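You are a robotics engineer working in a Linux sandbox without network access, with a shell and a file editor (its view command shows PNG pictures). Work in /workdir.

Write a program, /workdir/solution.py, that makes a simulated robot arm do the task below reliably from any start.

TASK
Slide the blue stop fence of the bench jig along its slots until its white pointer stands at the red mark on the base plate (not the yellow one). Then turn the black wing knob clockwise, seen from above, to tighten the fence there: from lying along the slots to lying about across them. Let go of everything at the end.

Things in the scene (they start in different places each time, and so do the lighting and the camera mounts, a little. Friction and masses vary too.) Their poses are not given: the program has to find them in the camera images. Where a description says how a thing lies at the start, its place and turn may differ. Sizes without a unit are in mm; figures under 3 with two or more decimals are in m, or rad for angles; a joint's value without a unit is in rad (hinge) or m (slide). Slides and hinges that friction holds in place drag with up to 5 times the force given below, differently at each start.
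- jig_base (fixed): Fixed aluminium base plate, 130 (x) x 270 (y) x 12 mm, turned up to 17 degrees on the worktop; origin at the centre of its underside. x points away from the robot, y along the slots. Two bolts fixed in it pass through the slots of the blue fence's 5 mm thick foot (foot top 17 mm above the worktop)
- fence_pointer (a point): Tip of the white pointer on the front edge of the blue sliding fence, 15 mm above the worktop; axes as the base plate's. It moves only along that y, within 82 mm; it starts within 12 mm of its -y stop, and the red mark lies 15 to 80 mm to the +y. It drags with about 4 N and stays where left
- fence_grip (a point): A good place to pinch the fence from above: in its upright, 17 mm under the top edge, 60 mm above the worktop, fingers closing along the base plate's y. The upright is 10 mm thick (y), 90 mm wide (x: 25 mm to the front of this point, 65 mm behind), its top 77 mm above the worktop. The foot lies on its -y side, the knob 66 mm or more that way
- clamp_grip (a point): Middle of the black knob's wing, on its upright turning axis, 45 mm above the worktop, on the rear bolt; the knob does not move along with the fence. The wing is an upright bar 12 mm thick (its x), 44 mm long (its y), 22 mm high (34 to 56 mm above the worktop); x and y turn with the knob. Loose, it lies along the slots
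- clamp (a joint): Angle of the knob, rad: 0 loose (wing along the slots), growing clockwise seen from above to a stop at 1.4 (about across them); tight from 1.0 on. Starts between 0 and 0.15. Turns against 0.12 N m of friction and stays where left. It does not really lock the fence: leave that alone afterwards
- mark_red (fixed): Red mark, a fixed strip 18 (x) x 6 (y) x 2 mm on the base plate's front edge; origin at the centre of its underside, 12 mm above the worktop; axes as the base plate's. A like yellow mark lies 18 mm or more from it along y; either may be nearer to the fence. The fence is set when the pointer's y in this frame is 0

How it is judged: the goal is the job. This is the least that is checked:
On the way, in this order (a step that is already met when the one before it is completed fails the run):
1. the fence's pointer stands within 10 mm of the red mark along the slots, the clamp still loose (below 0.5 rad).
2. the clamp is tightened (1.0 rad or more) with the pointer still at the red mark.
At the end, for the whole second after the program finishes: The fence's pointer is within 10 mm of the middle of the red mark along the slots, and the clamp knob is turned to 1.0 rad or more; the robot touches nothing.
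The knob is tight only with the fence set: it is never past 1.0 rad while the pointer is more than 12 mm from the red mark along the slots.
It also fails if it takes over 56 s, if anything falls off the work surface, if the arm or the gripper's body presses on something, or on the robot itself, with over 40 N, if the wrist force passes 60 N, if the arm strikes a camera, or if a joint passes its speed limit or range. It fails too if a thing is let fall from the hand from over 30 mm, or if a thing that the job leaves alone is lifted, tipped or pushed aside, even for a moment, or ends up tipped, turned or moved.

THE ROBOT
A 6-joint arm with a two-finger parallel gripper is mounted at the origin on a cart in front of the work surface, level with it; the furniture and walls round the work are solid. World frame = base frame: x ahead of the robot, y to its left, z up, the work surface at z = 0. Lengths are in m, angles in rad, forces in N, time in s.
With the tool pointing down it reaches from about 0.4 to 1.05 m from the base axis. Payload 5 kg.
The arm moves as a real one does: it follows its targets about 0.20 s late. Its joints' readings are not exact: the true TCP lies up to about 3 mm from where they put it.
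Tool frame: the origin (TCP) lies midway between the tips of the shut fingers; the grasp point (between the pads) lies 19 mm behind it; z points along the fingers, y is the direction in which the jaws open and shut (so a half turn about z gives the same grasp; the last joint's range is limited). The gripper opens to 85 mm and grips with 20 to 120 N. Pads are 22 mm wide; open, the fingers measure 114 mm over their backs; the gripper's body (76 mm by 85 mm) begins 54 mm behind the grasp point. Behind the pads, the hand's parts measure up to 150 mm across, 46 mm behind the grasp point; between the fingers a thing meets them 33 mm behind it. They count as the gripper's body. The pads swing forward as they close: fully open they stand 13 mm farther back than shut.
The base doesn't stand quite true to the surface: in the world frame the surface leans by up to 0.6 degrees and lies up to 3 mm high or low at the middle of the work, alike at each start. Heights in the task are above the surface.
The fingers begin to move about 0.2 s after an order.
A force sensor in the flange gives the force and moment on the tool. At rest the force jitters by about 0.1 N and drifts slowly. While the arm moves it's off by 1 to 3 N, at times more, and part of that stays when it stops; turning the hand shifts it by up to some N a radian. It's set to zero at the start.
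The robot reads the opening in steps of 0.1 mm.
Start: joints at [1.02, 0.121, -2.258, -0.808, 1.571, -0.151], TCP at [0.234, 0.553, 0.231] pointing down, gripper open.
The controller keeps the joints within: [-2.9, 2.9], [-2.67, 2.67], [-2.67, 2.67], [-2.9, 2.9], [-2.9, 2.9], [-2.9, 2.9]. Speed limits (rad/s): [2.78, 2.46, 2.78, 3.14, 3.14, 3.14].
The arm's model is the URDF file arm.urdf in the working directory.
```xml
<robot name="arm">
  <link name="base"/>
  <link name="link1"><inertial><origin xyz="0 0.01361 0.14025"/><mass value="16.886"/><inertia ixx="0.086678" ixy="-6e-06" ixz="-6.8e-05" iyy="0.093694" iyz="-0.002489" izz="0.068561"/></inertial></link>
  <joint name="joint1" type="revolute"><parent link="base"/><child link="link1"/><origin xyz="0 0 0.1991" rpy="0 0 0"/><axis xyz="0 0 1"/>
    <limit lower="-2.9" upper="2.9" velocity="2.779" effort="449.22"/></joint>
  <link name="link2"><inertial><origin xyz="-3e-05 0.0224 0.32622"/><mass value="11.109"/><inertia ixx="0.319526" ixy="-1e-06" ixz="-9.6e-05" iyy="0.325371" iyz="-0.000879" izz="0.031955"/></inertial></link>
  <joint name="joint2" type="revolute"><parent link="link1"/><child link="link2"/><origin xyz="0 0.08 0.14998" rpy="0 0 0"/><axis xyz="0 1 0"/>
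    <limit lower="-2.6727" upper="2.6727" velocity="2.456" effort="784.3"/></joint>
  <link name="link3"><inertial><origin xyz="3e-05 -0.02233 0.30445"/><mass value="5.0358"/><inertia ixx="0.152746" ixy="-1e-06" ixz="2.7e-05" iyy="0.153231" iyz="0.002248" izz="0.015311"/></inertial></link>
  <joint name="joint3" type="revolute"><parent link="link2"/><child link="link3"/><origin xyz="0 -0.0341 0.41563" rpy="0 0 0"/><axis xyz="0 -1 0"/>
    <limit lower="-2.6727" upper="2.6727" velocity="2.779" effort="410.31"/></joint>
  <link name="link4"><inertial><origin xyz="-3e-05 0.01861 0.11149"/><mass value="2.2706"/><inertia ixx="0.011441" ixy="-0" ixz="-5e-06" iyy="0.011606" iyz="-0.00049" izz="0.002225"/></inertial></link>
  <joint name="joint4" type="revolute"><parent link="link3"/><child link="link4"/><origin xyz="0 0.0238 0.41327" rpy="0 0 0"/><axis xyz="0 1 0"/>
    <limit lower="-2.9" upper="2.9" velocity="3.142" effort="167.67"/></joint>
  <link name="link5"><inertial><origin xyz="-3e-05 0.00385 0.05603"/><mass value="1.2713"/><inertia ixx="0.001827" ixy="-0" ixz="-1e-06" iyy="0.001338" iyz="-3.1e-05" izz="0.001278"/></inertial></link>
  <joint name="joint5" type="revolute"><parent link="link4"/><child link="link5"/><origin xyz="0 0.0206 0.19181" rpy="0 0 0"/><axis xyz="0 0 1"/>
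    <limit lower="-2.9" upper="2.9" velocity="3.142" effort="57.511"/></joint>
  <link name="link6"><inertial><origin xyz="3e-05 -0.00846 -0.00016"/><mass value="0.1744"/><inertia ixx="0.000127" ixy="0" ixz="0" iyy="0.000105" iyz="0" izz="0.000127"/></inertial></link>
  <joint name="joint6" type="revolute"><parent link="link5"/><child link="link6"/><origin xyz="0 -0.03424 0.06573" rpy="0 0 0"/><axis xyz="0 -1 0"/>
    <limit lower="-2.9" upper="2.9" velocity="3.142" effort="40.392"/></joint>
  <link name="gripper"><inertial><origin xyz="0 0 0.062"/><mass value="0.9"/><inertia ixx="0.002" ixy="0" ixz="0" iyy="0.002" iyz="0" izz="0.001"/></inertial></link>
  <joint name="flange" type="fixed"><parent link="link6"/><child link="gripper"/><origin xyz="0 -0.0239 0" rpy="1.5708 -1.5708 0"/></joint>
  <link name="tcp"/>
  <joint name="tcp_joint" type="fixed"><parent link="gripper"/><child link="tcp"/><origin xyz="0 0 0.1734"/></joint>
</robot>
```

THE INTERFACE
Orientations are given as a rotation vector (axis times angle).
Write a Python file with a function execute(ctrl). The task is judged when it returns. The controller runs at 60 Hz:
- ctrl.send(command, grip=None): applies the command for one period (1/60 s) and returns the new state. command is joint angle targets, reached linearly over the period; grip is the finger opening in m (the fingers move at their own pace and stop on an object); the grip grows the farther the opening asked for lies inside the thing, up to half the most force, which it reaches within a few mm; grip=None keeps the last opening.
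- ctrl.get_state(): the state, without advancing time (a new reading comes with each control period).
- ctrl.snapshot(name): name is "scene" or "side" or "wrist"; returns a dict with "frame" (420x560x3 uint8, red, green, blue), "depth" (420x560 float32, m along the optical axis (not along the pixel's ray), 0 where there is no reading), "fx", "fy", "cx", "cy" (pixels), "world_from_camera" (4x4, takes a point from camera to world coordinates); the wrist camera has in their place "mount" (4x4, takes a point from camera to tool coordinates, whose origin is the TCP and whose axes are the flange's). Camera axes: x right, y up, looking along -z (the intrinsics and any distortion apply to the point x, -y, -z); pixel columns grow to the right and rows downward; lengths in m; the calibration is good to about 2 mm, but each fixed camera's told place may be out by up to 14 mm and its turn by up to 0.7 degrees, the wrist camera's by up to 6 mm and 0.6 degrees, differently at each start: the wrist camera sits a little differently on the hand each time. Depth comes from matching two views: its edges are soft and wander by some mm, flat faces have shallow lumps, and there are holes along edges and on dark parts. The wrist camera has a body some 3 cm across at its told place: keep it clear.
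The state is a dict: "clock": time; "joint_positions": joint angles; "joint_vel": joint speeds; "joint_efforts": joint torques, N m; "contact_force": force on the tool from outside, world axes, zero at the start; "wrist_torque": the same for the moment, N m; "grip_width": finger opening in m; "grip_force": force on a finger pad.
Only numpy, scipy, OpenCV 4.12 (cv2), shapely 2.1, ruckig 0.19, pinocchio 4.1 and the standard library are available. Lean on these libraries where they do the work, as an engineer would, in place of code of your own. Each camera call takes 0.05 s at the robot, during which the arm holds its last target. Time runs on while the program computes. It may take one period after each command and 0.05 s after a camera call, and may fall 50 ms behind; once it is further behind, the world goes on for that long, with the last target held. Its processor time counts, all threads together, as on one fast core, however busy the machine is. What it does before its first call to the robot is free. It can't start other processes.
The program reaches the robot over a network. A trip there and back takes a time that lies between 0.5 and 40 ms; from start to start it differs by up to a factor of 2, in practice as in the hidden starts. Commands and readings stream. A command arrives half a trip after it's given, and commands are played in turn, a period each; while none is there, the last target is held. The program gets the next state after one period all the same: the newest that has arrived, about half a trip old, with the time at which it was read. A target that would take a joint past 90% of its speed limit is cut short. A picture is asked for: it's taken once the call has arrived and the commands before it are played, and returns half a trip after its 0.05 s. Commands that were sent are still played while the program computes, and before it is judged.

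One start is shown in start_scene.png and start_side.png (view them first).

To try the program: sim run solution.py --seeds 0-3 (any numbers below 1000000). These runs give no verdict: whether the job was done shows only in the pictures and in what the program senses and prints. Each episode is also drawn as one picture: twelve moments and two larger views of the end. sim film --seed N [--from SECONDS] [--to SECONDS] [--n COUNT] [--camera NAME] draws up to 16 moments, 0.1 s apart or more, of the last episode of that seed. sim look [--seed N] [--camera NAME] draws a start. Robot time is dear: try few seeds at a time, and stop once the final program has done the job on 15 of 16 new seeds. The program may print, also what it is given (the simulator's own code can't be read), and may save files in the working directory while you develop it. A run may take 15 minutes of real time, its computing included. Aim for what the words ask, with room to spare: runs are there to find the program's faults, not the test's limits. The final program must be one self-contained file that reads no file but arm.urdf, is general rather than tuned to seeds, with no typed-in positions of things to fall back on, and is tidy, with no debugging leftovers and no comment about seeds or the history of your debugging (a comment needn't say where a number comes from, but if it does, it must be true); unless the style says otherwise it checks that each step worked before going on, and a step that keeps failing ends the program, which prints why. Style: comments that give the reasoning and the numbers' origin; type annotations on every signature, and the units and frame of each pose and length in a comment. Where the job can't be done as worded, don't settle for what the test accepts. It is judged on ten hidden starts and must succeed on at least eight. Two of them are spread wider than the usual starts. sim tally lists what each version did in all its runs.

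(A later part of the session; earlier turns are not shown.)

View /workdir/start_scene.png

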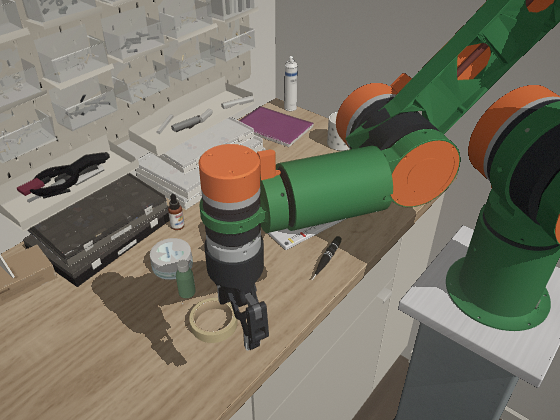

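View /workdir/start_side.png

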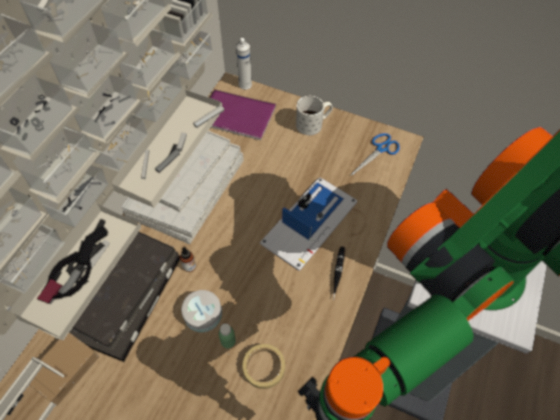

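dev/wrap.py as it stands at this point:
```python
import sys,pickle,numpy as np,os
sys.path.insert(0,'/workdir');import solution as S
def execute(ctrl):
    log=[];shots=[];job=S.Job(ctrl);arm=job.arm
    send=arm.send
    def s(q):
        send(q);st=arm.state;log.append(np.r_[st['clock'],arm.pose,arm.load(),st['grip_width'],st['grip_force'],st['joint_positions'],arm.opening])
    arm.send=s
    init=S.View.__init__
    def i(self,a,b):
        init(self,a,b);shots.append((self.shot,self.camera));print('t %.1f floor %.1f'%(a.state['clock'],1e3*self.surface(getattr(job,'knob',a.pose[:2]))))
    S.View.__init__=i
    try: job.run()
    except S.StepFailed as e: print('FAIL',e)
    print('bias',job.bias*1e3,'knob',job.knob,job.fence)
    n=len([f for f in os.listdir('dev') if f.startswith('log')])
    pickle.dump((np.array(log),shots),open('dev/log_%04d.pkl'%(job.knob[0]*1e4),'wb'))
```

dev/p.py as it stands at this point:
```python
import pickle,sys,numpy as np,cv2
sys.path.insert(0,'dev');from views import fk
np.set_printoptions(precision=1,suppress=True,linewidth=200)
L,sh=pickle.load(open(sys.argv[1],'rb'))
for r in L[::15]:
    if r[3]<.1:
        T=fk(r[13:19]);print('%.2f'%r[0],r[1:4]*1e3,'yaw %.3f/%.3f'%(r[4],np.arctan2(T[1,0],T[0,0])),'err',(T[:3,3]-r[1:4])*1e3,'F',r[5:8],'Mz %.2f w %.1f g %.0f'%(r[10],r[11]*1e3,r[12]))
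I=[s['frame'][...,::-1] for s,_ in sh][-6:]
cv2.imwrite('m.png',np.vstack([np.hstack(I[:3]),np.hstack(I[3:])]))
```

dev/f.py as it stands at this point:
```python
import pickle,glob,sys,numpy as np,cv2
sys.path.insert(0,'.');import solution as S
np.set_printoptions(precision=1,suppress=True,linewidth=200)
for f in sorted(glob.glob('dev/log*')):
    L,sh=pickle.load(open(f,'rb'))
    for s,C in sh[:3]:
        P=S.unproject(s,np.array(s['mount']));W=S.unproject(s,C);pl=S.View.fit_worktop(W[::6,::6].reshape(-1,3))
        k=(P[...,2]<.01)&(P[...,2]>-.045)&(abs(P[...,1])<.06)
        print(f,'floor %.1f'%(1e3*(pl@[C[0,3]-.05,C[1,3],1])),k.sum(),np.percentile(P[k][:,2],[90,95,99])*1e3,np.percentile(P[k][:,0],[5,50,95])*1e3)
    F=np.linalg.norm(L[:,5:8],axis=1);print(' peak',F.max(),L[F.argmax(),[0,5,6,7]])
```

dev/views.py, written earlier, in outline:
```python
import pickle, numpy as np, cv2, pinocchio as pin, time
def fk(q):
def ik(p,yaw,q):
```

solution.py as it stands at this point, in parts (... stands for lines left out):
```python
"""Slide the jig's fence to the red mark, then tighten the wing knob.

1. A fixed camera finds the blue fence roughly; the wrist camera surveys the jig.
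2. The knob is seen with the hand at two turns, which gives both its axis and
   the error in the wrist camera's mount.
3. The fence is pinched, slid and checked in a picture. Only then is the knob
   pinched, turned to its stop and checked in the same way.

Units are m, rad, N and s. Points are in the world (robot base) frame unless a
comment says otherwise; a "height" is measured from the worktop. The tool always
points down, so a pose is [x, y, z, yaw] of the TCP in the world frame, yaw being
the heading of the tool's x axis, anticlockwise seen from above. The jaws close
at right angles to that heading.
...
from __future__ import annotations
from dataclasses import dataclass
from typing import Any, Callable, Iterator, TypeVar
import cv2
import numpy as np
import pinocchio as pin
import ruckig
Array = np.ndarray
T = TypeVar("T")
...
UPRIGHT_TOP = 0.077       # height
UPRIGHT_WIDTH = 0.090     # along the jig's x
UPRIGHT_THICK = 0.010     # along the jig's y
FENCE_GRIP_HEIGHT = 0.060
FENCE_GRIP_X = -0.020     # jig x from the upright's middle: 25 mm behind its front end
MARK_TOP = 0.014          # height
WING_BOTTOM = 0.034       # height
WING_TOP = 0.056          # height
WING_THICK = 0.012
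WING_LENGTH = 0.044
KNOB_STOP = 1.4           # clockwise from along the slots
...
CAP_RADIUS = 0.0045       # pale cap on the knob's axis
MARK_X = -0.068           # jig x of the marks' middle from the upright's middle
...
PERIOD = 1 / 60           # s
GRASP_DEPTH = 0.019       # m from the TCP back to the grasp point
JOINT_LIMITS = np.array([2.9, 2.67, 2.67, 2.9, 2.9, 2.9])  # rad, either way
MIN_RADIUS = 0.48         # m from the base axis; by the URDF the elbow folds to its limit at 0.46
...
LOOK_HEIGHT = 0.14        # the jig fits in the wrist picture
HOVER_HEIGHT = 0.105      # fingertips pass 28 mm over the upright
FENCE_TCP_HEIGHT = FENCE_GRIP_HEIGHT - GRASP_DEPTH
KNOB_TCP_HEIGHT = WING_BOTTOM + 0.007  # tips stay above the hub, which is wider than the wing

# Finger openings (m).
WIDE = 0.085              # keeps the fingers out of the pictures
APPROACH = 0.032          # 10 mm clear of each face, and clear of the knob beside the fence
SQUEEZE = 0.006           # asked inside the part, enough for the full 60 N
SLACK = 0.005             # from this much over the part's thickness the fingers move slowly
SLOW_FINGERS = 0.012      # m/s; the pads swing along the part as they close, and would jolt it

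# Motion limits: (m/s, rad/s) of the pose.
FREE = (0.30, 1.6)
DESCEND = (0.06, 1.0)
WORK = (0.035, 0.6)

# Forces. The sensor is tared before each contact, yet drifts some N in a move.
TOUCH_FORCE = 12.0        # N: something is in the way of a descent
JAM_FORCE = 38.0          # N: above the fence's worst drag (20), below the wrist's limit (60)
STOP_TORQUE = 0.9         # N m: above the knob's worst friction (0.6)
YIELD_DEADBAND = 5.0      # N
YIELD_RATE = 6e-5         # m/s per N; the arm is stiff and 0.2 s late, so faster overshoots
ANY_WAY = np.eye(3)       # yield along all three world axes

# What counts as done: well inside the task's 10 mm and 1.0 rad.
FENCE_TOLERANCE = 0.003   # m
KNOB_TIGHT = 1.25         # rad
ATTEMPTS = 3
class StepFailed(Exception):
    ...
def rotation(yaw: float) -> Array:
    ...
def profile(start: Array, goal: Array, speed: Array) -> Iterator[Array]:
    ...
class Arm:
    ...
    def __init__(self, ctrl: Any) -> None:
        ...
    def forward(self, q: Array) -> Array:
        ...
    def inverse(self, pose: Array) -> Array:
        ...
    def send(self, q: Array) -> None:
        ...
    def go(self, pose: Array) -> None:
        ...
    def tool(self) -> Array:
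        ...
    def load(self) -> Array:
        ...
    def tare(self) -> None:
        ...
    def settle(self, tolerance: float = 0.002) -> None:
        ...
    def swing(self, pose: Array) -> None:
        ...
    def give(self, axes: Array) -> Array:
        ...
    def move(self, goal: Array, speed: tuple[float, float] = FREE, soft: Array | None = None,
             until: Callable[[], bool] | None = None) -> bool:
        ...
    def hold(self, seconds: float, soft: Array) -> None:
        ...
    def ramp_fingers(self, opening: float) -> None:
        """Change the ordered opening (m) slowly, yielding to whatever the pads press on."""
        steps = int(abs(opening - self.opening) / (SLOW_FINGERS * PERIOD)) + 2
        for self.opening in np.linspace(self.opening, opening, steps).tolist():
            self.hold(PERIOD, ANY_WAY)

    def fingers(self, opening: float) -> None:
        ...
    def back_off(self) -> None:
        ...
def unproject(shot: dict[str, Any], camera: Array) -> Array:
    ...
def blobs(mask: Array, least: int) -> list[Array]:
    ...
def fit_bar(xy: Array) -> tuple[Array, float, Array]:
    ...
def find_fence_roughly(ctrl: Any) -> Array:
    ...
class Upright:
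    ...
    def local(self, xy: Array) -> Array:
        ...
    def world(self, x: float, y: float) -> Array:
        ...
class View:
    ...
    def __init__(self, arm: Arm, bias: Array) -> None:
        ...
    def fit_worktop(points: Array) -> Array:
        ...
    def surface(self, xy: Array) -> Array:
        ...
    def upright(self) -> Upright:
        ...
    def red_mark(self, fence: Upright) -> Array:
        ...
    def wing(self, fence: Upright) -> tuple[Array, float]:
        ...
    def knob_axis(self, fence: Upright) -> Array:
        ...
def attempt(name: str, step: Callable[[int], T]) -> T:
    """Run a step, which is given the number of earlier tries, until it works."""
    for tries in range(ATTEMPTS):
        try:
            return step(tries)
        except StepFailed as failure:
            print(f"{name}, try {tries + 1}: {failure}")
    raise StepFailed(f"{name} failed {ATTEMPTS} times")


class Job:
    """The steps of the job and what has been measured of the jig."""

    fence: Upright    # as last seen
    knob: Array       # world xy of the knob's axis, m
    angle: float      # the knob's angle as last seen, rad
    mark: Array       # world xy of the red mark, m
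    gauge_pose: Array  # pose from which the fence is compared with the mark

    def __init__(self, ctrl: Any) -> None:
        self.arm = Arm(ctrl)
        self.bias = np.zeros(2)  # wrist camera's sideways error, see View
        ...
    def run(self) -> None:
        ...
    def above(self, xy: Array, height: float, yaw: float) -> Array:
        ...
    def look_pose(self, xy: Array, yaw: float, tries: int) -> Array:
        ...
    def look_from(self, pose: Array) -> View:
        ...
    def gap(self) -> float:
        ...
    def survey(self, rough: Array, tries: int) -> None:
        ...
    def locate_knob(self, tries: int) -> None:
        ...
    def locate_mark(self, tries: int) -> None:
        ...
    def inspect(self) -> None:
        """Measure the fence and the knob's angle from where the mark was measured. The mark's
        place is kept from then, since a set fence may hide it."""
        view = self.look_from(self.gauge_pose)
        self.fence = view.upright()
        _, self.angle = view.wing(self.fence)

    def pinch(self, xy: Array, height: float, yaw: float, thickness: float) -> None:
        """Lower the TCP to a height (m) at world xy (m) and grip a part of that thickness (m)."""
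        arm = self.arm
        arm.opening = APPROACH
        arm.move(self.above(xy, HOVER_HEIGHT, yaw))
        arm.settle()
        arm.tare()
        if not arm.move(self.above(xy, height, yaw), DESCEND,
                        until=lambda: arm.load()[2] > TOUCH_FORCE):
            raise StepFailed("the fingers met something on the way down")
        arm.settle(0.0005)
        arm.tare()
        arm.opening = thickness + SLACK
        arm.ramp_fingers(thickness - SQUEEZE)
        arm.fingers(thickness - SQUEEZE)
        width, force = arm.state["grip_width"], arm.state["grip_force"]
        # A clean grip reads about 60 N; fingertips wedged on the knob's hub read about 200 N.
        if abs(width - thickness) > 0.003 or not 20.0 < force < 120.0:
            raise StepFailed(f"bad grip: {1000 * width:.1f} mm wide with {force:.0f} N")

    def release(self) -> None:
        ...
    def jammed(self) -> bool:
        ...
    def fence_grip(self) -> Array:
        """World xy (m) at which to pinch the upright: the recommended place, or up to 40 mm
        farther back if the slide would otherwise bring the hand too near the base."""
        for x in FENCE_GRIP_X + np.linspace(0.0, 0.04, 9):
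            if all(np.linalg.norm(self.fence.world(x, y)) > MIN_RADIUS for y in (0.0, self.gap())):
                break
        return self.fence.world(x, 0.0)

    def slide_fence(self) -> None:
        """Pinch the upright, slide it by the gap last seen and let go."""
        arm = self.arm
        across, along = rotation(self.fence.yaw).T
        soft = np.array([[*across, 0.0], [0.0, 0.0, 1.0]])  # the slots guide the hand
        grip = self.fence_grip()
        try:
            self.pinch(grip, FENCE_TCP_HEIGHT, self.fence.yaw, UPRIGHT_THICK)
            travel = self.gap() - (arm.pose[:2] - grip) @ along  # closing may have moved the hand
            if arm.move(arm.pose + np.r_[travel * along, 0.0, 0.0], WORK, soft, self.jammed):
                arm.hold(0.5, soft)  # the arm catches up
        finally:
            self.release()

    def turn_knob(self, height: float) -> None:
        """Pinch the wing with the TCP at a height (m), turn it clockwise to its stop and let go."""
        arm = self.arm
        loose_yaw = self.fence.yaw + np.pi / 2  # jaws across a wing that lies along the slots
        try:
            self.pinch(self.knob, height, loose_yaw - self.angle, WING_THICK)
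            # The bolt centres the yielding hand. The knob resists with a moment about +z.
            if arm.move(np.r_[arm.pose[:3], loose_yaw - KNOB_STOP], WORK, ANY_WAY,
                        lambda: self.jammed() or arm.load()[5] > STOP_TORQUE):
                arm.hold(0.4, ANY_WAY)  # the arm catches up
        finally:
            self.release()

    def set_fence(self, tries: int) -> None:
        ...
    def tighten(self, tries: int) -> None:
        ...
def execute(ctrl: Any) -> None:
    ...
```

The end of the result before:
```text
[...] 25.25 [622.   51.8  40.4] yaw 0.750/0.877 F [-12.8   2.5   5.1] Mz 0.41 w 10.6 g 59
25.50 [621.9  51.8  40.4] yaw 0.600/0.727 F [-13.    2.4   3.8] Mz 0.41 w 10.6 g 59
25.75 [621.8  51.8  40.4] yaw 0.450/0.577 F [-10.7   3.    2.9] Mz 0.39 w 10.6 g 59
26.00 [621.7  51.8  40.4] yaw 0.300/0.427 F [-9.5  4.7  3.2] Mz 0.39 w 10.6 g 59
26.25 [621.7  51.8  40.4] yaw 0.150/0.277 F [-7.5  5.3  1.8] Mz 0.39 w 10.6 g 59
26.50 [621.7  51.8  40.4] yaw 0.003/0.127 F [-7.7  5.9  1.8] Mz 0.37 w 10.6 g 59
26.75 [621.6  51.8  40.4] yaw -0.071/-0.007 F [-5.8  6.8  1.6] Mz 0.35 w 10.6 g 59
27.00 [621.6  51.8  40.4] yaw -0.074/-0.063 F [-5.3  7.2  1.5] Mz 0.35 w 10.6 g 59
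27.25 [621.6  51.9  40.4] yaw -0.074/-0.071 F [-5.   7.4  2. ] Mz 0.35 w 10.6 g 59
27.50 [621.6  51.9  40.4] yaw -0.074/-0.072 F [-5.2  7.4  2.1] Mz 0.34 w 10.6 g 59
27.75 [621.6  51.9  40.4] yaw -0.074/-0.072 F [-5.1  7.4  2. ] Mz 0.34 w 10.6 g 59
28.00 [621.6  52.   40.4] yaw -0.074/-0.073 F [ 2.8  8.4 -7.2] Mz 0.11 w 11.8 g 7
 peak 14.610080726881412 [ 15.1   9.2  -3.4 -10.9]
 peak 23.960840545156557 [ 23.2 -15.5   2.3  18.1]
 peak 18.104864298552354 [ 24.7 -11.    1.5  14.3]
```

```bash
cd /workdir; python - <<'E'
s=open('solution.py').read()
def r(a,b):
    global s
    assert a in s,a
    s=s.replace(a,b)
r("""        for self.opening in np.linspace(self.opening, opening, steps).tolist():
""","""        for order in np.linspace(self.opening, opening, steps):
            self.opening = float(order)
""")
r("STOP_TORQUE = 0.9         # N m: above the knob's worst friction (0.6)","STOP_TORQUE = 1.1         # N m: above the knob's worst friction (0.6) plus sensor drift")
r('''    fence: Upright    # as last seen
    knob: Array       # world xy of the knob's axis, m
    angle: float      # the knob's angle as last seen, rad
    mark: Array       # world''','''    fence: Upright     # as last seen
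    knob: Array        # world xy of the knob's axis, m
    angle: float       # the knob's angle as last seen, rad
    mark: Array        # world''')
open('solution.py','w').write(s)
E
sim run solution.py --seeds 100-103; sim run solution.py --seeds 104-107
```

```text
seed 100: ran (32.14 s)
  peaks (forces smoothed over 0.04 s; joint_speed as a share of its limit): {'wrist_N': 30.85, 'joint_speed': 0.59}
  printed:
    The red mark is 31.3 mm along; the knob is at 0.07 rad.
    Done: pointer +1.5 mm from the red mark, knob at 1.40 rad.
seed 101: ran (34.05 s)
  peaks (forces smoothed over 0.04 s; joint_speed as a share of its limit): {'wrist_N': 24.58, 'joint_speed': 0.55}
  printed:
    The red mark is 64.9 mm along; the knob is at 0.16 rad.
    Done: pointer +0.6 mm from the red mark, knob at 1.37 rad.
seed 102: ran (32.83 s)
  peaks (forces smoothed over 0.04 s; joint_speed as a share of its limit): {'wrist_N': 19.31, 'joint_speed': 0.58}
  printed:
    The red mark is 58.6 mm along; the knob is at 0.14 rad.
    Done: pointer +0.5 mm from the red mark, knob at 1.39 rad.
seed 103: ran (32.56 s)
  peaks (forces smoothed over 0.04 s; joint_speed as a share of its limit): {'wrist_N': 14.37, 'joint_speed': 0.57}
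  printed:
    The red mark is 22.0 mm along; the knob is at 0.04 rad.
    Done: pointer -0.2 mm from the red mark, knob at 1.37 rad.
seed 100 drawn, picture: /workdir/pics/film_15_100.png
seed 101 drawn, picture: /workdir/pics/film_15_101.png
seed 102 drawn, picture: /workdir/pics/film_15_102.png
seed 103 drawn, picture: /workdir/pics/film_15_103.png
4 run
seed 104: ran (32.67 s)
  peaks (forces smoothed over 0.04 s; joint_speed as a share of its limit): {'wrist_N': 12.82, 'joint_speed': 0.59}
  printed:
    The red mark is 30.2 mm along; the knob is at 0.04 rad.
    Done: pointer +0.8 mm from the red mark, knob at 1.39 rad.
seed 105: ran (33.47 s)
  peaks (forces smoothed over 0.04 s; joint_speed as a share of its limit): {'wrist_N': 22.27, 'joint_speed': 0.56}
  printed:
    The red mark is 63.3 mm along; the knob is at 0.03 rad.
    Done: pointer +0.7 mm from the red mark, knob at 1.40 rad.
seed 106: ran (32.34 s)
  peaks (forces smoothed over 0.04 s; joint_speed as a share of its limit): {'wrist_N': 13.34, 'joint_speed': 0.56}
  printed:
    The red mark is 32.4 mm along; the knob is at 0.03 rad.
    Done: pointer +0.3 mm from the red mark, knob at 1.39 rad.
seed 107: ran (33.75 s)
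  peaks (forces smoothed over 0.04 s; joint_speed as a share of its limit): {'wrist_N': 35.54, 'joint_speed': 0.57}
  printed:
    The red mark is 70.8 mm along; the knob is at 0.09 rad.
    Done: pointer +1.1 mm from the red mark, knob at 1.38 rad.
seed 104 drawn, picture: /workdir/pics/film_19_104.png
seed 105 drawn, picture: /workdir/pics/film_19_105.png
seed 106 drawn, picture: /workdir/pics/film_19_106.png
seed 107 drawn, picture: /workdir/pics/film_19_107.png
4 run
```

```bash
cd /workdir; rm dev/log*; sim run dev/wrap.py --seeds 107 | head -14; python dev/p.py dev/log_* | awk '$NF>5'; python dev/f.py | grep peak; python -c "
import cv2,glob,numpy as np
F=sorted(glob.glob('pics/film_15_1*')+glob.glob('pics/film_19_1*'));I=[cv2.imread(f)[675:1000,:600] for f in F];I.append(I[0]*0)
cv2.imwrite('m.png',np.vstack([np.hstack(I[k:k+3]) for k in (0,3,6)]))"
```

View /workdir/m.png

```text
seed 107: ran (33.75 s)
  peaks (forces smoothed over 0.04 s; joint_speed as a share of its limit): {'wrist_N': 35.54, 'joint_speed': 0.57}
  printed:
    t 2.2 floor -1.5
    t 4.3 floor -1.7
    t 6.3 floor -1.6
    t 7.6 floor -2.4
    The red mark is 70.8 mm along; the knob is at 0.09 rad.
    t 19.8 floor -3.0
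    t 32.3 floor -2.6
    Done: pointer +1.1 mm from the red mark, knob at 1.38 rad.
    bias [ 0.20211713 -1.2719578 ] knob [ 0.51780018 -0.0113818 ] Upright(centre=array([0.47345376, 0.12104402]), yaw=0.14754610654521905)
seed 107 drawn, picture: /workdir/pics/film_20_107.png
1 run
12.22 [478.5  51.4  40.6] yaw 0.148/0.147 err [ 0.1 -0.1  0.1] F [-4.4 -3.8  6.6] Mz -0.55 w 9.5 g 50
12.47 [478.5  51.4  40.6] yaw 0.148/0.147 err [ 0.1 -0.1  0.1] F [-5.6 -4.1  7.1] Mz -0.57 w 9.4 g 59
12.72 [478.5  51.4  40.7] yaw 0.148/0.147 err [ 0.1 -0.1  0.1] F [-5.6 -3.8  7.1] Mz -0.57 w 9.4 g 59
12.97 [478.4  51.8  40.7] yaw 0.148/0.147 err [ 0.2 -0.5  0. ] F [-5.5 -3.9  7. ] Mz -0.56 w 9.4 g 59
13.22 [477.6  57.   40.7] yaw 0.148/0.147 err [ 0.9 -5.3 -0. ] F [-6.  -4.8  7.3] Mz -0.52 w 9.4 g 58
13.47 [476.2  65.6  40.8] yaw 0.148/0.147 err [ 1.5 -8.3 -0.1] F [-17.2  -6.6  13. ] Mz -0.52 w 9.4 g 59
13.72 [474.7  74.4  40.9] yaw 0.148/0.147 err [ 1.9 -8.5 -0.2] F [-17.   -6.6  11.1] Mz -0.55 w 9.4 g 59
13.97 [473.2  83.1  41. ] yaw 0.148/0.147 err [ 2.  -8.5 -0.3] F [-9.1 -5.7  4.7] Mz -0.53 w 9.4 g 58
14.22 [471.9  91.8  41. ] yaw 0.148/0.147 err [ 2.  -8.4 -0.2] F [ 9.6 -2.8 -6.5] Mz -0.51 w 9.4 g 58
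14.47 [470.8 100.6  40.9] yaw 0.148/0.147 err [ 1.7 -8.3 -0.1] F [ 25.   -0.9 -25.2] Mz -0.50 w 9.4 g 58
14.72 [469.8 109.4  40.6] yaw 0.148/0.147 err [ 1.6 -8.3  0.2] F [ 20.4  -1.2 -20.8] Mz -0.52 w 9.4 g 58
14.97 [468.7 117.8  40.4] yaw 0.148/0.147 err [ 1.4 -7.9  0.4] F [ 13.3  -1.9 -16.6] Mz -0.54 w 9.4 g 59
15.22 [468.3 121.3  40.3] yaw 0.148/0.147 err [ 0.8 -3.7  0.4] F [ 8.1 -3.  -8.9] Mz -0.55 w 9.4 g 60
15.47 [468.3 121.4  40.2] yaw 0.148/0.147 err [ 0.4 -0.8  0.5] F [ 4.8 -3.8 -4.7] Mz -0.55 w 9.4 g 61
15.72 [468.3 121.4  40.2] yaw 0.148/0.147 err [ 0.4 -0.6  0.5] F [ 4.1 -3.7 -3.7] Mz -0.52 w 9.4 g 61
15.97 [468.3 121.4  40.2] yaw 0.148/0.147 err [ 0.4 -0.6  0.4] F [ 4.3 -3.7 -3.8] Mz -0.52 w 9.4 g 61
16.22 [468.3 121.4  40.2] yaw 0.148/0.147 err [ 0.4 -0.6  0.4] F [ 4.  -3.8 -3.7] Mz -0.51 w 9.4 g 61
16.47 [468.3 121.4  40.2] yaw 0.148/0.147 err [ 0.4 -0.6  0.5] F [ 4.2 -3.8 -3.7] Mz -0.51 w 9.4 g 61
24.82 [517.8 -11.4  40.6] yaw 1.582/1.582 err [0.1 0.  0.1] F [0.1 0.2 1.8] Mz 0.18 w 11.8 g 15
25.07 [517.8 -11.4  40.7] yaw 1.582/1.582 err [0.1 0.  0.1] F [-5.   1.2  9.3] Mz 0.18 w 10.6 g 59
25.32 [517.8 -11.4  40.7] yaw 1.582/1.582 err [0.1 0.  0.1] F [-5.5  1.5  9.6] Mz 0.17 w 10.6 g 59
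25.57 [517.8 -11.4  40.8] yaw 1.581/1.582 err [ 0.1 -0.  -0. ] F [-5.2  1.5  9.3] Mz 0.17 w 10.6 g 59
25.82 [517.8 -11.4  40.8] yaw 1.528/1.577 err [ 0.2  0.  -0.1] F [-5.3  1.1  9.3] Mz 0.18 w 10.6 g 59
26.07 [517.8 -11.4  40.9] yaw 1.387/1.504 err [ 0.2 -0.  -0.1] F [-5.5  0.7  9.2] Mz 0.19 w 10.6 g 59
26.32 [517.8 -11.4  41. ] yaw 1.237/1.367 err [ 0.2  0.  -0.2] F [-7.4  0.2  9.6] Mz 0.11 w 10.6 g 59
26.57 [517.7 -11.4  41.1] yaw 1.087/1.219 err [ 0.2 -0.  -0.3] F [-6.6 -0.9 10. ] Mz 0.11 w 10.6 g 59
26.82 [517.7 -11.4  41.1] yaw 0.937/1.069 err [ 0.2 -0.  -0.3] F [-7.8 -1.1 10.3] Mz 0.09 w 10.6 g 59
27.07 [517.6 -11.4  41.2] yaw 0.787/0.919 err [ 0.3 -0.  -0.4] F [-8.3 -2.   6.8] Mz 0.04 w 10.6 g 58
27.32 [517.6 -11.4  41.2] yaw 0.637/0.769 err [ 0.3 -0.  -0.4] F [-9.5 -2.9  5.5] Mz 0.02 w 10.6 g 58
27.57 [517.5 -11.4  41.2] yaw 0.487/0.619 err [ 0.4 -0.  -0.4] F [-10.3  -2.5   4.7] Mz 0.01 w 10.6 g 58
27.82 [517.4 -11.4  41.2] yaw 0.353/0.469 err [ 0.4 -0.  -0.4] F [-11.3  -2.4   5. ] Mz 0.00 w 10.6 g 58
28.07 [517.3 -11.4  41.2] yaw 0.314/0.354 err [ 0.5 -0.  -0.4] F [-12.3  -1.9   5.6] Mz -0.04 w 10.6 g 58
28.32 [517.2 -11.4  41.2] yaw 0.314/0.320 err [ 0.7 -0.  -0.4] F [-12.8  -2.3   5.7] Mz -0.04 w 10.6 g 58
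28.57 [517.1 -11.4  41.2] yaw 0.314/0.316 err [ 0.8 -0.  -0.4] F [-12.6  -2.4   5.7] Mz -0.04 w 10.6 g 58
28.82 [517.  -11.4  41.3] yaw 0.314/0.316 err [ 0.9 -0.  -0.4] F [-12.7  -2.3   3.8] Mz -0.04 w 10.6 g 58
29.07 [516.9 -11.4  41.3] yaw 0.314/0.316 err [ 0.9 -0.  -0.4] F [-9.5 -3.   1.9] Mz -0.05 w 10.6 g 58
 peak 36.32561101924384 [ 14.5  26.5  -0.6 -24.8]
```

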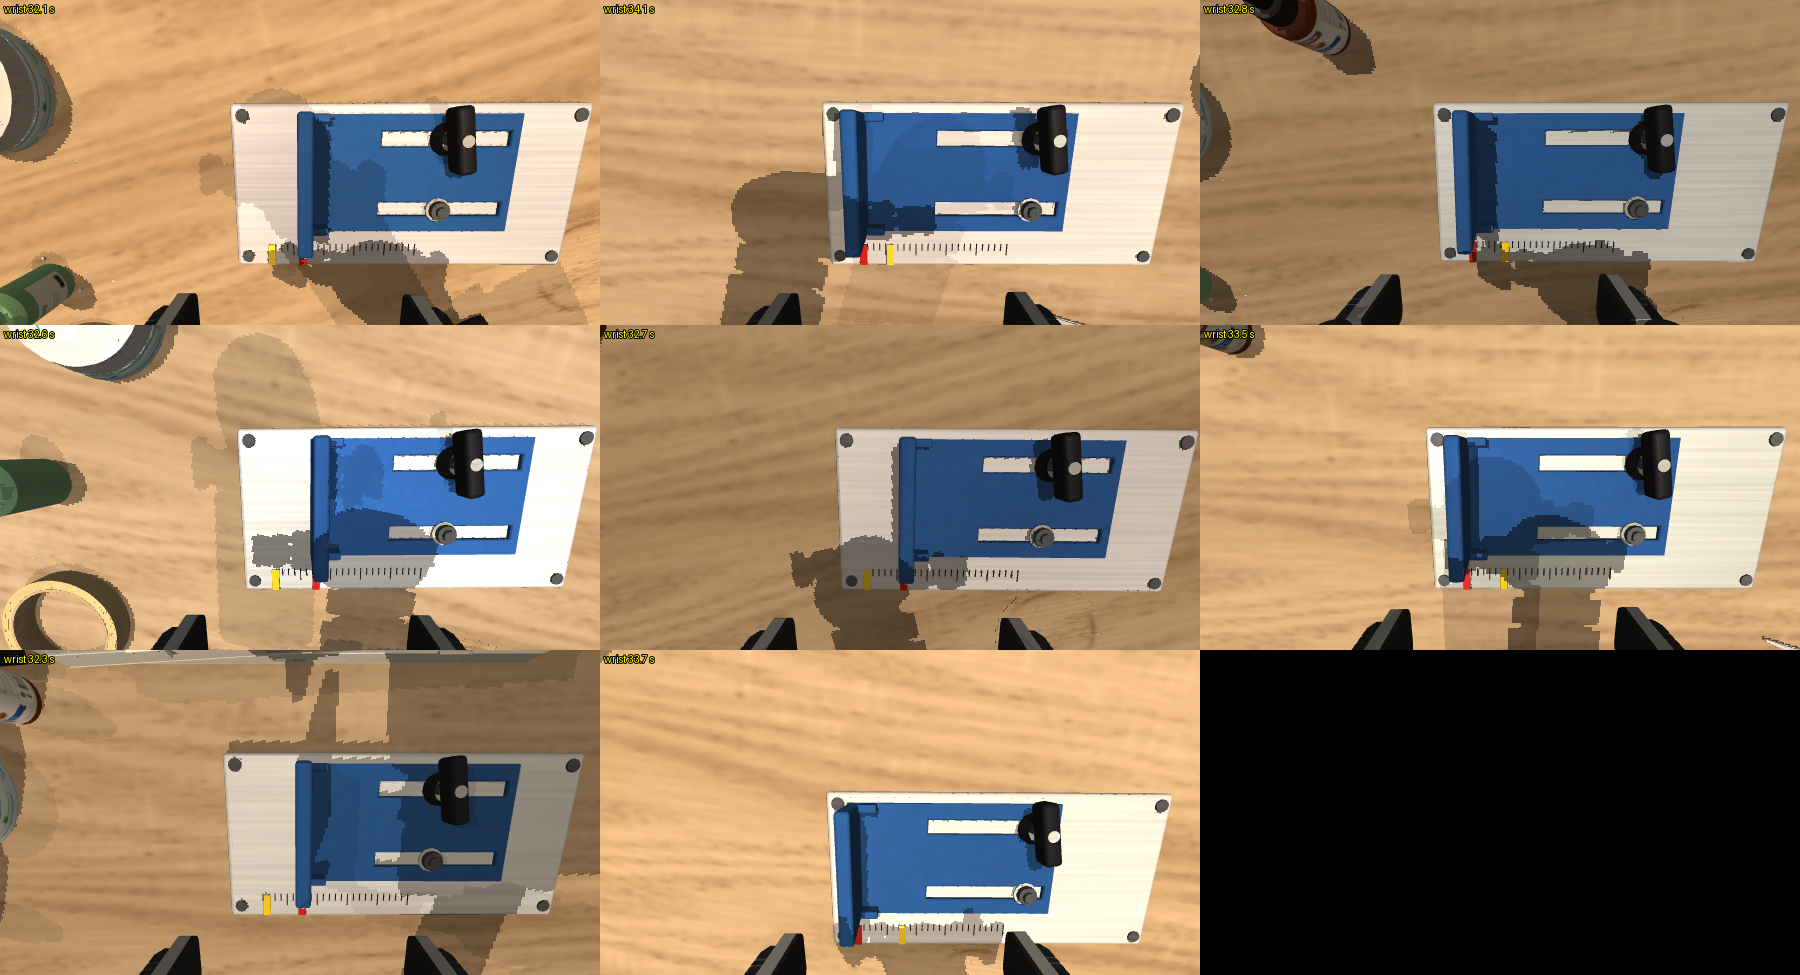

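```bash
cd /workdir; python - <<'E'
s=open('solution.py').read()
def r(a,b):
    global s
    assert a in s,a
    s=s.replace(a,b)
r('''    def pinch(self, xy: Array, height: float, yaw: float, thickness: float) -> None:
        """Lower the TCP to a height (m) at world xy (m) and grip a part of that thickness (m)."""''',
'''    def straddle(self, xy: Array, height: float, yaw: float, thickness: float) -> None:
        """Lower the TCP to a height (m) at world xy (m), either side of a part of that
        thickness (m), and close the fingers loosely on it."""''')
r('''        arm.ramp_fingers(thickness - SQUEEZE)
        arm.fingers(thickness - SQUEEZE)
''','''        arm.ramp_fingers(thickness + PLAY)

    def squeeze(self, thickness: float) -> None:
        """Grip the straddled part of that thickness (m) firmly, and check that it is there."""
        arm = self.arm
        arm.ramp_fingers(thickness - SQUEEZE)
        arm.fingers(thickness - SQUEEZE)
''')
r('''SLACK = 0.005 ''','''PLAY = 0.0015             # over the part's thickness, when it is held loosely
SLACK = 0.005 ''')
r('''        """Pinch the upright, slide it by the gap last seen and let go."""''',
'''        """Slide the upright by the gap last seen and let go. It is pushed between loose fingers:
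        a firm grip would tie the stiff arm to the slots and turn tracking errors into force."""''')
r('''            self.pinch(grip, FENCE_TCP_HEIGHT, self.fence.yaw, UPRIGHT_THICK)
''','''            self.straddle(grip, FENCE_TCP_HEIGHT, self.fence.yaw, UPRIGHT_THICK)
            arm.fingers(UPRIGHT_THICK + PLAY)
''')
r('''                arm.hold(0.5, soft)  # the arm catches up
''','''                arm.hold(0.3, soft)  # the arm catches up
                self.squeeze(UPRIGHT_THICK)  # takes up the play: the upright ends centred on the TCP
''')
r('''            self.pinch(self.knob, height, loose_yaw - self.angle, WING_THICK)
''','''            self.straddle(self.knob, height, loose_yaw - self.angle, WING_THICK)
            self.squeeze(WING_THICK)
''')
r("3. The fence is pinched, slid and checked in a picture.","3. The fence is slid between the fingers and checked in a picture.")
r(""" Only then is the knob
   pinched, turned""",""" Only then is
   the knob pinched, turned""")
r("at which to pinch the upright","at which to hold the upright")
open('solution.py','w').write(s)
E
rm dev/log*; sim run dev/wrap.py --seeds 107 | head -14;sim run dev/wrap.py --seeds 100 | head -14; for f in dev/log*; do python dev/p.py $f | awk '$(NF-2)<20'| head -24; done; python dev/f.py | grep peak
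```

```text
seed 107: ran (34.13 s)
  peaks (forces smoothed over 0.04 s; joint_speed as a share of its limit): {'wrist_N': 16.98, 'joint_speed': 0.57}
  printed:
    t 2.2 floor -1.5
    t 4.3 floor -1.7
    t 6.3 floor -1.6
    t 7.6 floor -2.4
    The red mark is 70.8 mm along; the knob is at 0.09 rad.
    t 20.1 floor -2.9
    t 32.7 floor -2.5
    Done: pointer +0.3 mm from the red mark, knob at 1.39 rad.
    bias [ 0.20211713 -1.2719578 ] knob [ 0.51780018 -0.0113818 ] Upright(centre=array([0.47299423, 0.12156201]), yaw=0.1433780178970796)
seed 107 drawn, picture: /workdir/pics/film_21_107.png
1 run
seed 100: ran (32.44 s)
  peaks (forces smoothed over 0.04 s; joint_speed as a share of its limit): {'wrist_N': 32.62, 'joint_speed': 0.59}
  printed:
    t 1.9 floor 0.5
    t 3.8 floor 0.4
    t 5.7 floor 0.5
    t 7.1 floor 0.2
    The red mark is 31.3 mm along; the knob is at 0.07 rad.
    t 18.3 floor -0.0
    t 31.0 floor 0.1
    Done: pointer +0.7 mm from the red mark, knob at 1.40 rad.
    bias [-4.01929998  0.13111692] knob [0.50336723 0.10759512] Upright(centre=array([0.50669331, 0.21431935]), yaw=-0.28315885190515466)
seed 100 drawn, picture: /workdir/pics/film_22_100.png
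1 run
11.41 [478.7 190.2  41. ] yaw -0.291/-0.291 err [ 0.  -0.1  0. ] F [-0.3  0.4 -0.1] Mz -0.01 w 11.5 g 0
11.66 [478.7 190.2  41. ] yaw -0.291/-0.291 err [ 0.  -0.1  0. ] F [ 0.   0.6 -0.1] Mz 0.00 w 11.5 g 0
11.91 [479.3 192.2  41. ] yaw -0.291/-0.291 err [-0.5 -2.1  0.1] F [-0.2  0.2 -0.2] Mz 0.00 w 11.5 g 0
12.16 [481.6 199.8  41. ] yaw -0.291/-0.291 err [-1.6 -6.5  0.2] F [-1.5 -4.5  4.8] Mz 0.04 w 11.5 g 2
12.41 [484.2 208.6  41. ] yaw -0.291/-0.290 err [-1.9 -7.1  0.1] F [ 0.2 -4.5  3.2] Mz 0.04 w 11.5 g 2
12.66 [486.7 216.9  41. ] yaw -0.291/-0.290 err [-1.9 -6.7  0.1] F [ 0.  -4.   3.1] Mz 0.04 w 11.5 g 2
12.91 [487.7 220.2  41. ] yaw -0.291/-0.290 err [-0.8 -2.7  0. ] F [-1.3 -3.8  2.7] Mz 0.04 w 11.5 g 2
13.16 [487.7 220.2  41. ] yaw -0.291/-0.291 err [-0.1 -0.4 -0. ] F [-1.2 -4.   4.3] Mz 0.04 w 11.5 g 2
13.41 [487.7 220.2  41. ] yaw -0.291/-0.291 err [-0.1 -0.2 -0. ] F [-2.  -4.2  4. ] Mz 0.03 w 11.5 g 2
13.66 [487.7 220.2  41. ] yaw -0.291/-0.291 err [-0.  -0.1 -0. ] F [-2.5 -3.6  5.1] Mz 0.12 w 10.1 g 7
13.91 [487.7 220.2  41.1] yaw -0.291/-0.290 err [ 0.   0.1 -0. ] F [-3.6 -3.3 12.3] Mz 0.58 w 9.4 g 58
14.16 [487.7 220.2  41.2] yaw -0.291/-0.290 err [ 0.   0.1 -0.1] F [-4.  -3.5 12.1] Mz 0.58 w 9.4 g 58
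14.41 [487.7 220.2  41.3] yaw -0.291/-0.290 err [ 0.   0.1 -0.3] F [-4.  -3.4 12.4] Mz 0.58 w 9.4 g 58
14.66 [487.7 220.2  41.4] yaw -0.291/-0.290 err [ 0.   0.1 -0.4] F [-3.7 -3.5 14. ] Mz 0.58 w 9.4 g 58
14.91 [487.7 220.2  41.6] yaw -0.291/-0.290 err [ 0.   0.1 -0.5] F [-2.2 -2.5 13.2] Mz 0.57 w 9.4 g 58
15.16 [487.7 220.2  41.6] yaw -0.291/-0.290 err [-0.1  0.1 -0.7] F [ 0.8 -0.7  0.5] Mz 0.00 w 10.3 g 1
15.41 [487.7 220.2  41.6] yaw -0.291/-0.290 err [-0.1  0.3 -0.4] F [ 0.1  0.1 -0.3] Mz 0.00 w 13.3 g 0
22.99 [503.4 107.6  41. ] yaw 1.204/1.204 err [ 0. -0.  0.] F [-0.  -0.1  0.4] Mz 0.01 w 15.9 g 0
23.24 [503.4 107.6  41. ] yaw 1.204/1.204 err [ 0. -0.  0.] F [-0.1  0.1 -0. ] Mz 0.01 w 13.0 g 0
23.49 [503.4 107.6  41. ] yaw 1.204/1.204 err [ 0.2 -0.   0.2] F [-3.4 -1.7  7. ] Mz -0.06 w 10.9 g 44
23.74 [503.4 107.6  41.1] yaw 1.204/1.204 err [ 0.2 -0.   0.1] F [-5.  -1.7  9.1] Mz -0.07 w 10.6 g 59
23.99 [503.4 107.6  41.1] yaw 1.204/1.204 err [ 0.2 -0.   0.1] F [-5.1 -1.7  9.1] Mz -0.07 w 10.6 g 59
24.24 [503.4 107.6  41.2] yaw 1.192/1.204 err [ 0.2 -0.   0. ] F [-5.  -1.7  9.2] Mz -0.07 w 10.6 g 59
24.49 [503.4 107.6  41.3] yaw 1.089/1.175 err [ 0.2 -0.  -0.1] F [-5.2 -2.5  9. ] Mz 0.21 w 10.6 g 59
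11.97 [478.5  51.4  40.6] yaw 0.148/0.147 err [ 0.  -0.1  0. ] F [-0.3 -0.1  0.3] Mz -0.00 w 11.7 g 0
12.22 [478.5  51.4  40.6] yaw 0.148/0.147 err [ 0.  -0.1  0. ] F [-0.  -0.   0.2] Mz -0.00 w 11.5 g 0
12.47 [478.2  53.4  40.6] yaw 0.148/0.147 err [ 0.3 -2.1  0. ] F [-0.1 -0.4  0.4] Mz 0.00 w 11.5 g 0
12.72 [477.1  61.   40.6] yaw 0.148/0.147 err [ 1.1 -6.8  0. ] F [-2.8 -5.   1.8] Mz -0.05 w 11.5 g 2
12.97 [475.8  69.7  40.6] yaw 0.148/0.148 err [ 1.5 -7.7  0. ] F [-3.4 -4.9 -0.4] Mz -0.07 w 11.5 g 2
13.22 [474.5  78.5  40.6] yaw 0.148/0.148 err [ 1.6 -7.7  0. ] F [-2.6 -4.2 -0.9] Mz -0.07 w 11.5 g 2
13.47 [473.1  87.2  40.6] yaw 0.148/0.148 err [ 1.5 -7.7  0.1] F [ 2.8 -3.8 -2.2] Mz -0.01 w 11.5 g 2
13.72 [471.8  96.   40.6] yaw 0.148/0.148 err [ 1.3 -7.6  0.1] F [ 4.1 -3.6 -0.1] Mz -0.01 w 11.5 g 2
13.97 [470.5 104.7  40.6] yaw 0.148/0.148 err [ 1.  -7.6  0.1] F [ 3.9 -3.9 -1.8] Mz -0.01 w 11.5 g 2
14.22 [469.2 113.5  40.6] yaw 0.148/0.148 err [ 1.1 -7.6  0.1] F [ 4.4 -3.5 -0.3] Mz -0.01 w 11.5 g 2
14.47 [468.2 120.2  40.6] yaw 0.148/0.148 err [ 0.8 -5.7  0. ] F [ 4.7 -3.7  1.4] Mz -0.02 w 11.5 g 2
14.72 [468.1 121.4  40.6] yaw 0.148/0.148 err [ 0.1 -1.1 -0. ] F [ 4.3 -3.3  2. ] Mz -0.02 w 11.5 g 2
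14.97 [468.1 121.4  40.6] yaw 0.148/0.148 err [-0.1 -0.1 -0. ] F [ 3.7 -3.1  2.7] Mz -0.03 w 11.5 g 2
15.22 [468.1 121.4  40.6] yaw 0.148/0.148 err [-0.1 -0.  -0.1] F [ 3.9 -3.1  2.5] Mz -0.03 w 11.5 g 2
15.47 [468.1 121.4  40.6] yaw 0.148/0.147 err [-0.1 -0.  -0. ] F [ 0.1 -3.9 12. ] Mz -0.45 w 9.6 g 39
15.72 [468.1 121.4  40.8] yaw 0.148/0.147 err [-0.  -0.  -0.1] F [-2.  -4.  10.4] Mz -0.51 w 9.4 g 58
15.97 [468.1 121.4  40.8] yaw 0.148/0.147 err [-0.1 -0.  -0.2] F [ 0.8 -3.6  6.6] Mz -0.51 w 9.4 g 58
16.22 [468.1 121.4  40.9] yaw 0.148/0.147 err [-0.1 -0.  -0.2] F [ 2.1 -3.6  5.7] Mz -0.50 w 9.4 g 58
16.47 [468.1 121.4  40.9] yaw 0.148/0.147 err [-0.1 -0.  -0.2] F [ 5.7 -3.   0.5] Mz -0.50 w 9.4 g 58
16.72 [468.1 121.4  40.9] yaw 0.148/0.147 err [-0.1 -0.  -0.2] F [ 5.9 -2.7  0.3] Mz -0.50 w 9.4 g 58
16.97 [468.1 121.4  40.9] yaw 0.148/0.147 err [-0.4  0.1 -0.4] F [0.3 0.6 0.5] Mz -0.01 w 11.4 g 0
17.22 [468.1 121.4  40.9] yaw 0.148/0.148 err [-0.3  0.1 -0.2] F [-0.1  0.7  0. ] Mz -0.02 w 14.5 g 0
24.82 [517.8 -11.4  40.6] yaw 1.623/1.623 err [0. 0. 0.] F [ 0.2 -0.2 -0.1] Mz 0.00 w 15.3 g 0
25.07 [517.8 -11.4  40.6] yaw 1.623/1.623 err [0. 0. 0.] F [ 1.5 -0.1 -0.1] Mz -0.01 w 12.5 g 1
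 peak 33.16487493711019 [ 27.8  10.8   4.3 -31.1]
 peak 17.42922559696806 [15.6 -1.8 -4.  16.9]
```

```bash
cd /workdir; python - <<'E'
import pickle,numpy as np,sys
sys.path.insert(0,'dev');from views import fk
np.set_printoptions(precision=1,suppress=True,linewidth=200)
L,_=pickle.load(open('dev/log_5033.pkl','rb'))
for r in L[(L[:,0]>24.4)&(L[:,0]<28.7)][::6]:
    T=fk(r[13:19]);print('%.2f'%r[0],r[1:4]*1e3,'yaw %.3f/%.3f'%(r[4],np.arctan2(T[1,0],T[0,0])),'err',(T[:3,3]-r[1:4])*1e3,'F',r[5:8],'Mz %.2f w %.1f g %.0f o %.1f'%(r[10],r[11]*1e3,r[12],r[-1]*1e3))
E
```

```text
24.41 [503.4 107.6  41.2] yaw 1.135/1.194 err [ 0.2 -0.  -0. ] F [-4.8 -1.9  8.3] Mz 0.22 w 10.6 g 59 o 6.0
24.51 [503.4 107.6  41.3] yaw 1.079/1.170 err [ 0.2 -0.  -0.1] F [-5.  -2.2  8.6] Mz 0.21 w 10.6 g 59 o 6.0
24.61 [503.4 107.6  41.3] yaw 1.019/1.130 err [ 0.2 -0.  -0.1] F [-5.5 -1.5  8.7] Mz 0.22 w 10.6 g 59 o 6.0
24.71 [503.4 107.6  41.3] yaw 0.959/1.080 err [ 0.2 -0.  -0.1] F [-5.2 -1.9  8.9] Mz 0.21 w 10.6 g 59 o 6.0
24.81 [503.4 107.6  41.3] yaw 0.899/1.024 err [ 0.2 -0.  -0.1] F [-6.1 -2.   9.2] Mz 0.21 w 10.6 g 59 o 6.0
24.91 [503.3 107.6  41.4] yaw 0.839/0.965 err [ 0.2 -0.  -0.1] F [-6.8 -1.5  9.8] Mz 0.21 w 10.6 g 59 o 6.0
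25.01 [503.3 107.6  41.4] yaw 0.779/0.906 err [ 0.2 -0.  -0.2] F [-7.3 -1.2  9.6] Mz 0.21 w 10.6 g 59 o 6.0
25.11 [503.3 107.6  41.4] yaw 0.719/0.846 err [ 0.3 -0.  -0.2] F [-7.8 -1.5  9.8] Mz 0.20 w 10.6 g 59 o 6.0
25.21 [503.3 107.6  41.4] yaw 0.659/0.786 err [ 0.3 -0.  -0.2] F [-8.9 -1.4  9.6] Mz 0.20 w 10.6 g 59 o 6.0
25.31 [503.3 107.6  41.5] yaw 0.599/0.726 err [ 0.3 -0.  -0.3] F [-8.6 -1.5  9.7] Mz 0.20 w 10.6 g 59 o 6.0
25.41 [503.3 107.6  41.5] yaw 0.539/0.666 err [ 0.3 -0.  -0.3] F [-9.1 -1.4 10.2] Mz 0.20 w 10.6 g 59 o 6.0
25.51 [503.2 107.6  41.5] yaw 0.479/0.606 err [ 0.3 -0.  -0.3] F [-10.   -1.   10.1] Mz 0.19 w 10.6 g 59 o 6.0
25.61 [503.2 107.6  41.6] yaw 0.419/0.546 err [ 0.3 -0.  -0.3] F [-10.   -0.    9.4] Mz 0.20 w 10.6 g 59 o 6.0
25.71 [503.2 107.6  41.6] yaw 0.359/0.486 err [ 0.4 -0.  -0.4] F [-10.2  -0.7   7.3] Mz 0.20 w 10.6 g 59 o 6.0
25.81 [503.1 107.6  41.6] yaw 0.299/0.426 err [ 0.4 -0.  -0.4] F [-10.5  -0.3   6.4] Mz 0.19 w 10.6 g 59 o 6.0
25.91 [503.1 107.6  41.6] yaw 0.239/0.366 err [ 0.4 -0.  -0.4] F [-9.9  0.   6.2] Mz 0.20 w 10.6 g 59 o 6.0
26.01 [503.1 107.6  41.6] yaw 0.179/0.306 err [ 0.4 -0.  -0.4] F [-10.6   0.3   5.1] Mz 0.19 w 10.6 g 59 o 6.0
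26.11 [503.  107.6  41.6] yaw 0.119/0.246 err [ 0.5 -0.  -0.4] F [-11.2   0.1   6.1] Mz 0.18 w 10.6 g 59 o 6.0
26.21 [503.  107.6  41.6] yaw 0.059/0.186 err [ 0.5 -0.  -0.4] F [-12.1   0.8   5.6] Mz 0.19 w 10.6 g 59 o 6.0
26.31 [503.  107.6  41.6] yaw -0.000/0.126 err [ 0.6 -0.  -0.4] F [-12.2   1.1   5.5] Mz 0.19 w 10.6 g 59 o 6.0
26.41 [502.9 107.6  41.6] yaw -0.053/0.066 err [ 0.6 -0.  -0.4] F [-12.3   0.9   4.8] Mz 0.19 w 10.6 g 59 o 6.0
26.51 [502.9 107.6  41.6] yaw -0.089/0.009 err [ 0.6 -0.  -0.4] F [-12.3   1.8   4.8] Mz 0.17 w 10.6 g 59 o 6.0
26.61 [502.8 107.6  41.6] yaw -0.107/-0.040 err [ 0.7 -0.  -0.4] F [-12.6   2.5   4.8] Mz 0.18 w 10.6 g 59 o 6.0
26.71 [502.8 107.6  41.6] yaw -0.111/-0.074 err [ 0.7 -0.  -0.4] F [-13.1   2.7   5.3] Mz 0.18 w 10.6 g 59 o 6.0
26.81 [502.7 107.6  41.6] yaw -0.111/-0.094 err [ 0.8 -0.  -0.4] F [-13.3   2.7   5.6] Mz 0.16 w 10.6 g 59 o 6.0
26.91 [502.7 107.6  41.6] yaw -0.111/-0.103 err [ 0.8 -0.  -0.4] F [-13.2   2.4   5.4] Mz 0.16 w 10.6 g 59 o 6.0
27.01 [502.6 107.6  41.6] yaw -0.111/-0.107 err [ 0.9 -0.  -0.4] F [-13.3   2.8   4.7] Mz 0.16 w 10.6 g 59 o 6.0
27.11 [502.6 107.6  41.6] yaw -0.111/-0.109 err [ 0.9 -0.  -0.4] F [-13.3   2.6   4.7] Mz 0.16 w 10.6 g 59 o 6.0
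27.21 [502.5 107.6  41.6] yaw -0.111/-0.109 err [ 0.9 -0.  -0.4] F [-10.7   2.9   5.2] Mz 0.16 w 10.6 g 59 o 6.8
27.31 [502.5 107.6  41.6] yaw -0.111/-0.109 err [ 0.9 -0.  -0.4] F [-10.2   3.    3.6] Mz 0.17 w 10.6 g 59 o 8.0
27.41 [502.5 107.6  41.6] yaw -0.111/-0.109 err [ 1.  -0.  -0.4] F [-9.5  3.3  4.2] Mz 0.16 w 10.6 g 59 o 9.1
27.51 [502.5 107.6  41.6] yaw -0.111/-0.110 err [ 1.  -0.  -0.4] F [-7.4  3.   2.5] Mz 0.17 w 10.6 g 59 o 10.3
27.61 [502.4 107.6  41.6] yaw -0.111/-0.110 err [ 0.8 -0.  -0.3] F [ 2.4  3.6 -8.9] Mz 0.17 w 10.5 g 58 o 11.5
27.71 [502.5 107.6  41.6] yaw -0.111/-0.111 err [ 0.7 -0.  -0.1] F [  8.6   4.2 -20.5] Mz 0.17 w 10.5 g 57 o 12.7
27.81 [502.5 107.6  41.5] yaw -0.111/-0.111 err [ 0.6 -0.  -0.1] F [ 10.2   4.3 -29. ] Mz 0.16 w 11.1 g 30 o 13.9
27.91 [502.5 107.6  41.4] yaw -0.111/-0.111 err [ 0.6 -0.   0.1] F [-4.1  3.7 -1.3] Mz -0.03 w 12.2 g 1 o 15.0
28.01 [502.5 107.6  41.4] yaw -0.111/-0.111 err [ 0.6 -0.   0.2] F [-4.3  1.8  0.5] Mz -0.03 w 13.4 g 0 o 16.2
28.11 [502.5 107.6  41.4] yaw -0.111/-0.111 err [ 0.4 -0.   0.2] F [-4.8  1.9  0.2] Mz -0.03 w 14.6 g 0 o 32.0
28.21 [502.5 107.6  41.4] yaw -0.111/-0.111 err [ 0.2 -0.1  0.1] F [-4.7  1.8  0.5] Mz -0.03 w 15.7 g 0 o 32.0
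28.31 [502.5 107.6  41.4] yaw -0.111/-0.111 err [ 0.1 -0.1  0.1] F [-4.7  2.1  0.6] Mz -0.03 w 16.9 g 0 o 32.0
28.41 [502.5 107.6  41.4] yaw -0.111/-0.111 err [ 0.1 -0.1  0.1] F [-4.6  2.1  0.7] Mz -0.04 w 30.3 g 0 o 32.0
28.51 [502.5 107.6  41.4] yaw -0.111/-0.111 err [ 0.1 -0.1  0.1] F [-4.6  1.9  0.5] Mz -0.04 w 32.0 g 0 o 32.0
28.61 [502.5 107.6  41.4] yaw -0.111/-0.111 err [ 0.1 -0.1  0. ] F [-4.6  1.9  0.5] Mz -0.04 w 32.0 g 0 o 32.0
```

```bash
cd /workdir; sed -i 's/^YIELD_DEADBAND = 5.0      # N$/YIELD_DEADBAND = 12.0     # N; yielding to less only winds the joints up against their friction/' solution.py; grep -n YIELD_D solution.py; sim run solution.py --seeds 100-101;  sim run solution.py --seeds 5
```

```text
73:YIELD_DEADBAND = 12.0     # N; yielding to less only winds the joints up against their friction
186:        excess = force - np.clip(force, -YIELD_DEADBAND, YIELD_DEADBAND)
seed 100: ran (32.44 s)
  peaks (forces smoothed over 0.04 s; joint_speed as a share of its limit): {'wrist_N': 15.38, 'joint_speed': 0.59}
  printed:
    The red mark is 31.3 mm along; the knob is at 0.07 rad.
    Done: pointer +0.8 mm from the red mark, knob at 1.40 rad.
seed 101: ran (34.33 s)
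  peaks (forces smoothed over 0.04 s; joint_speed as a share of its limit): {'wrist_N': 25.79, 'joint_speed': 0.55}
  printed:
    The red mark is 64.9 mm along; the knob is at 0.16 rad.
    Done: pointer +0.9 mm from the red mark, knob at 1.38 rad.
seed 100 drawn, picture: /workdir/pics/film_24_100.png
seed 101 drawn, picture: /workdir/pics/film_24_101.png
2 run
seed 5: ran (32.24 s)
  peaks (forces smoothed over 0.04 s; joint_speed as a share of its limit): {'wrist_N': 30.46, 'joint_speed': 0.57}
  printed:
    The red mark is 25.2 mm along; the knob is at 0.12 rad.
    Done: pointer +0.1 mm from the red mark, knob at 1.37 rad.
seed 5 drawn, picture: /workdir/pics/film_25_5.png
1 run
```

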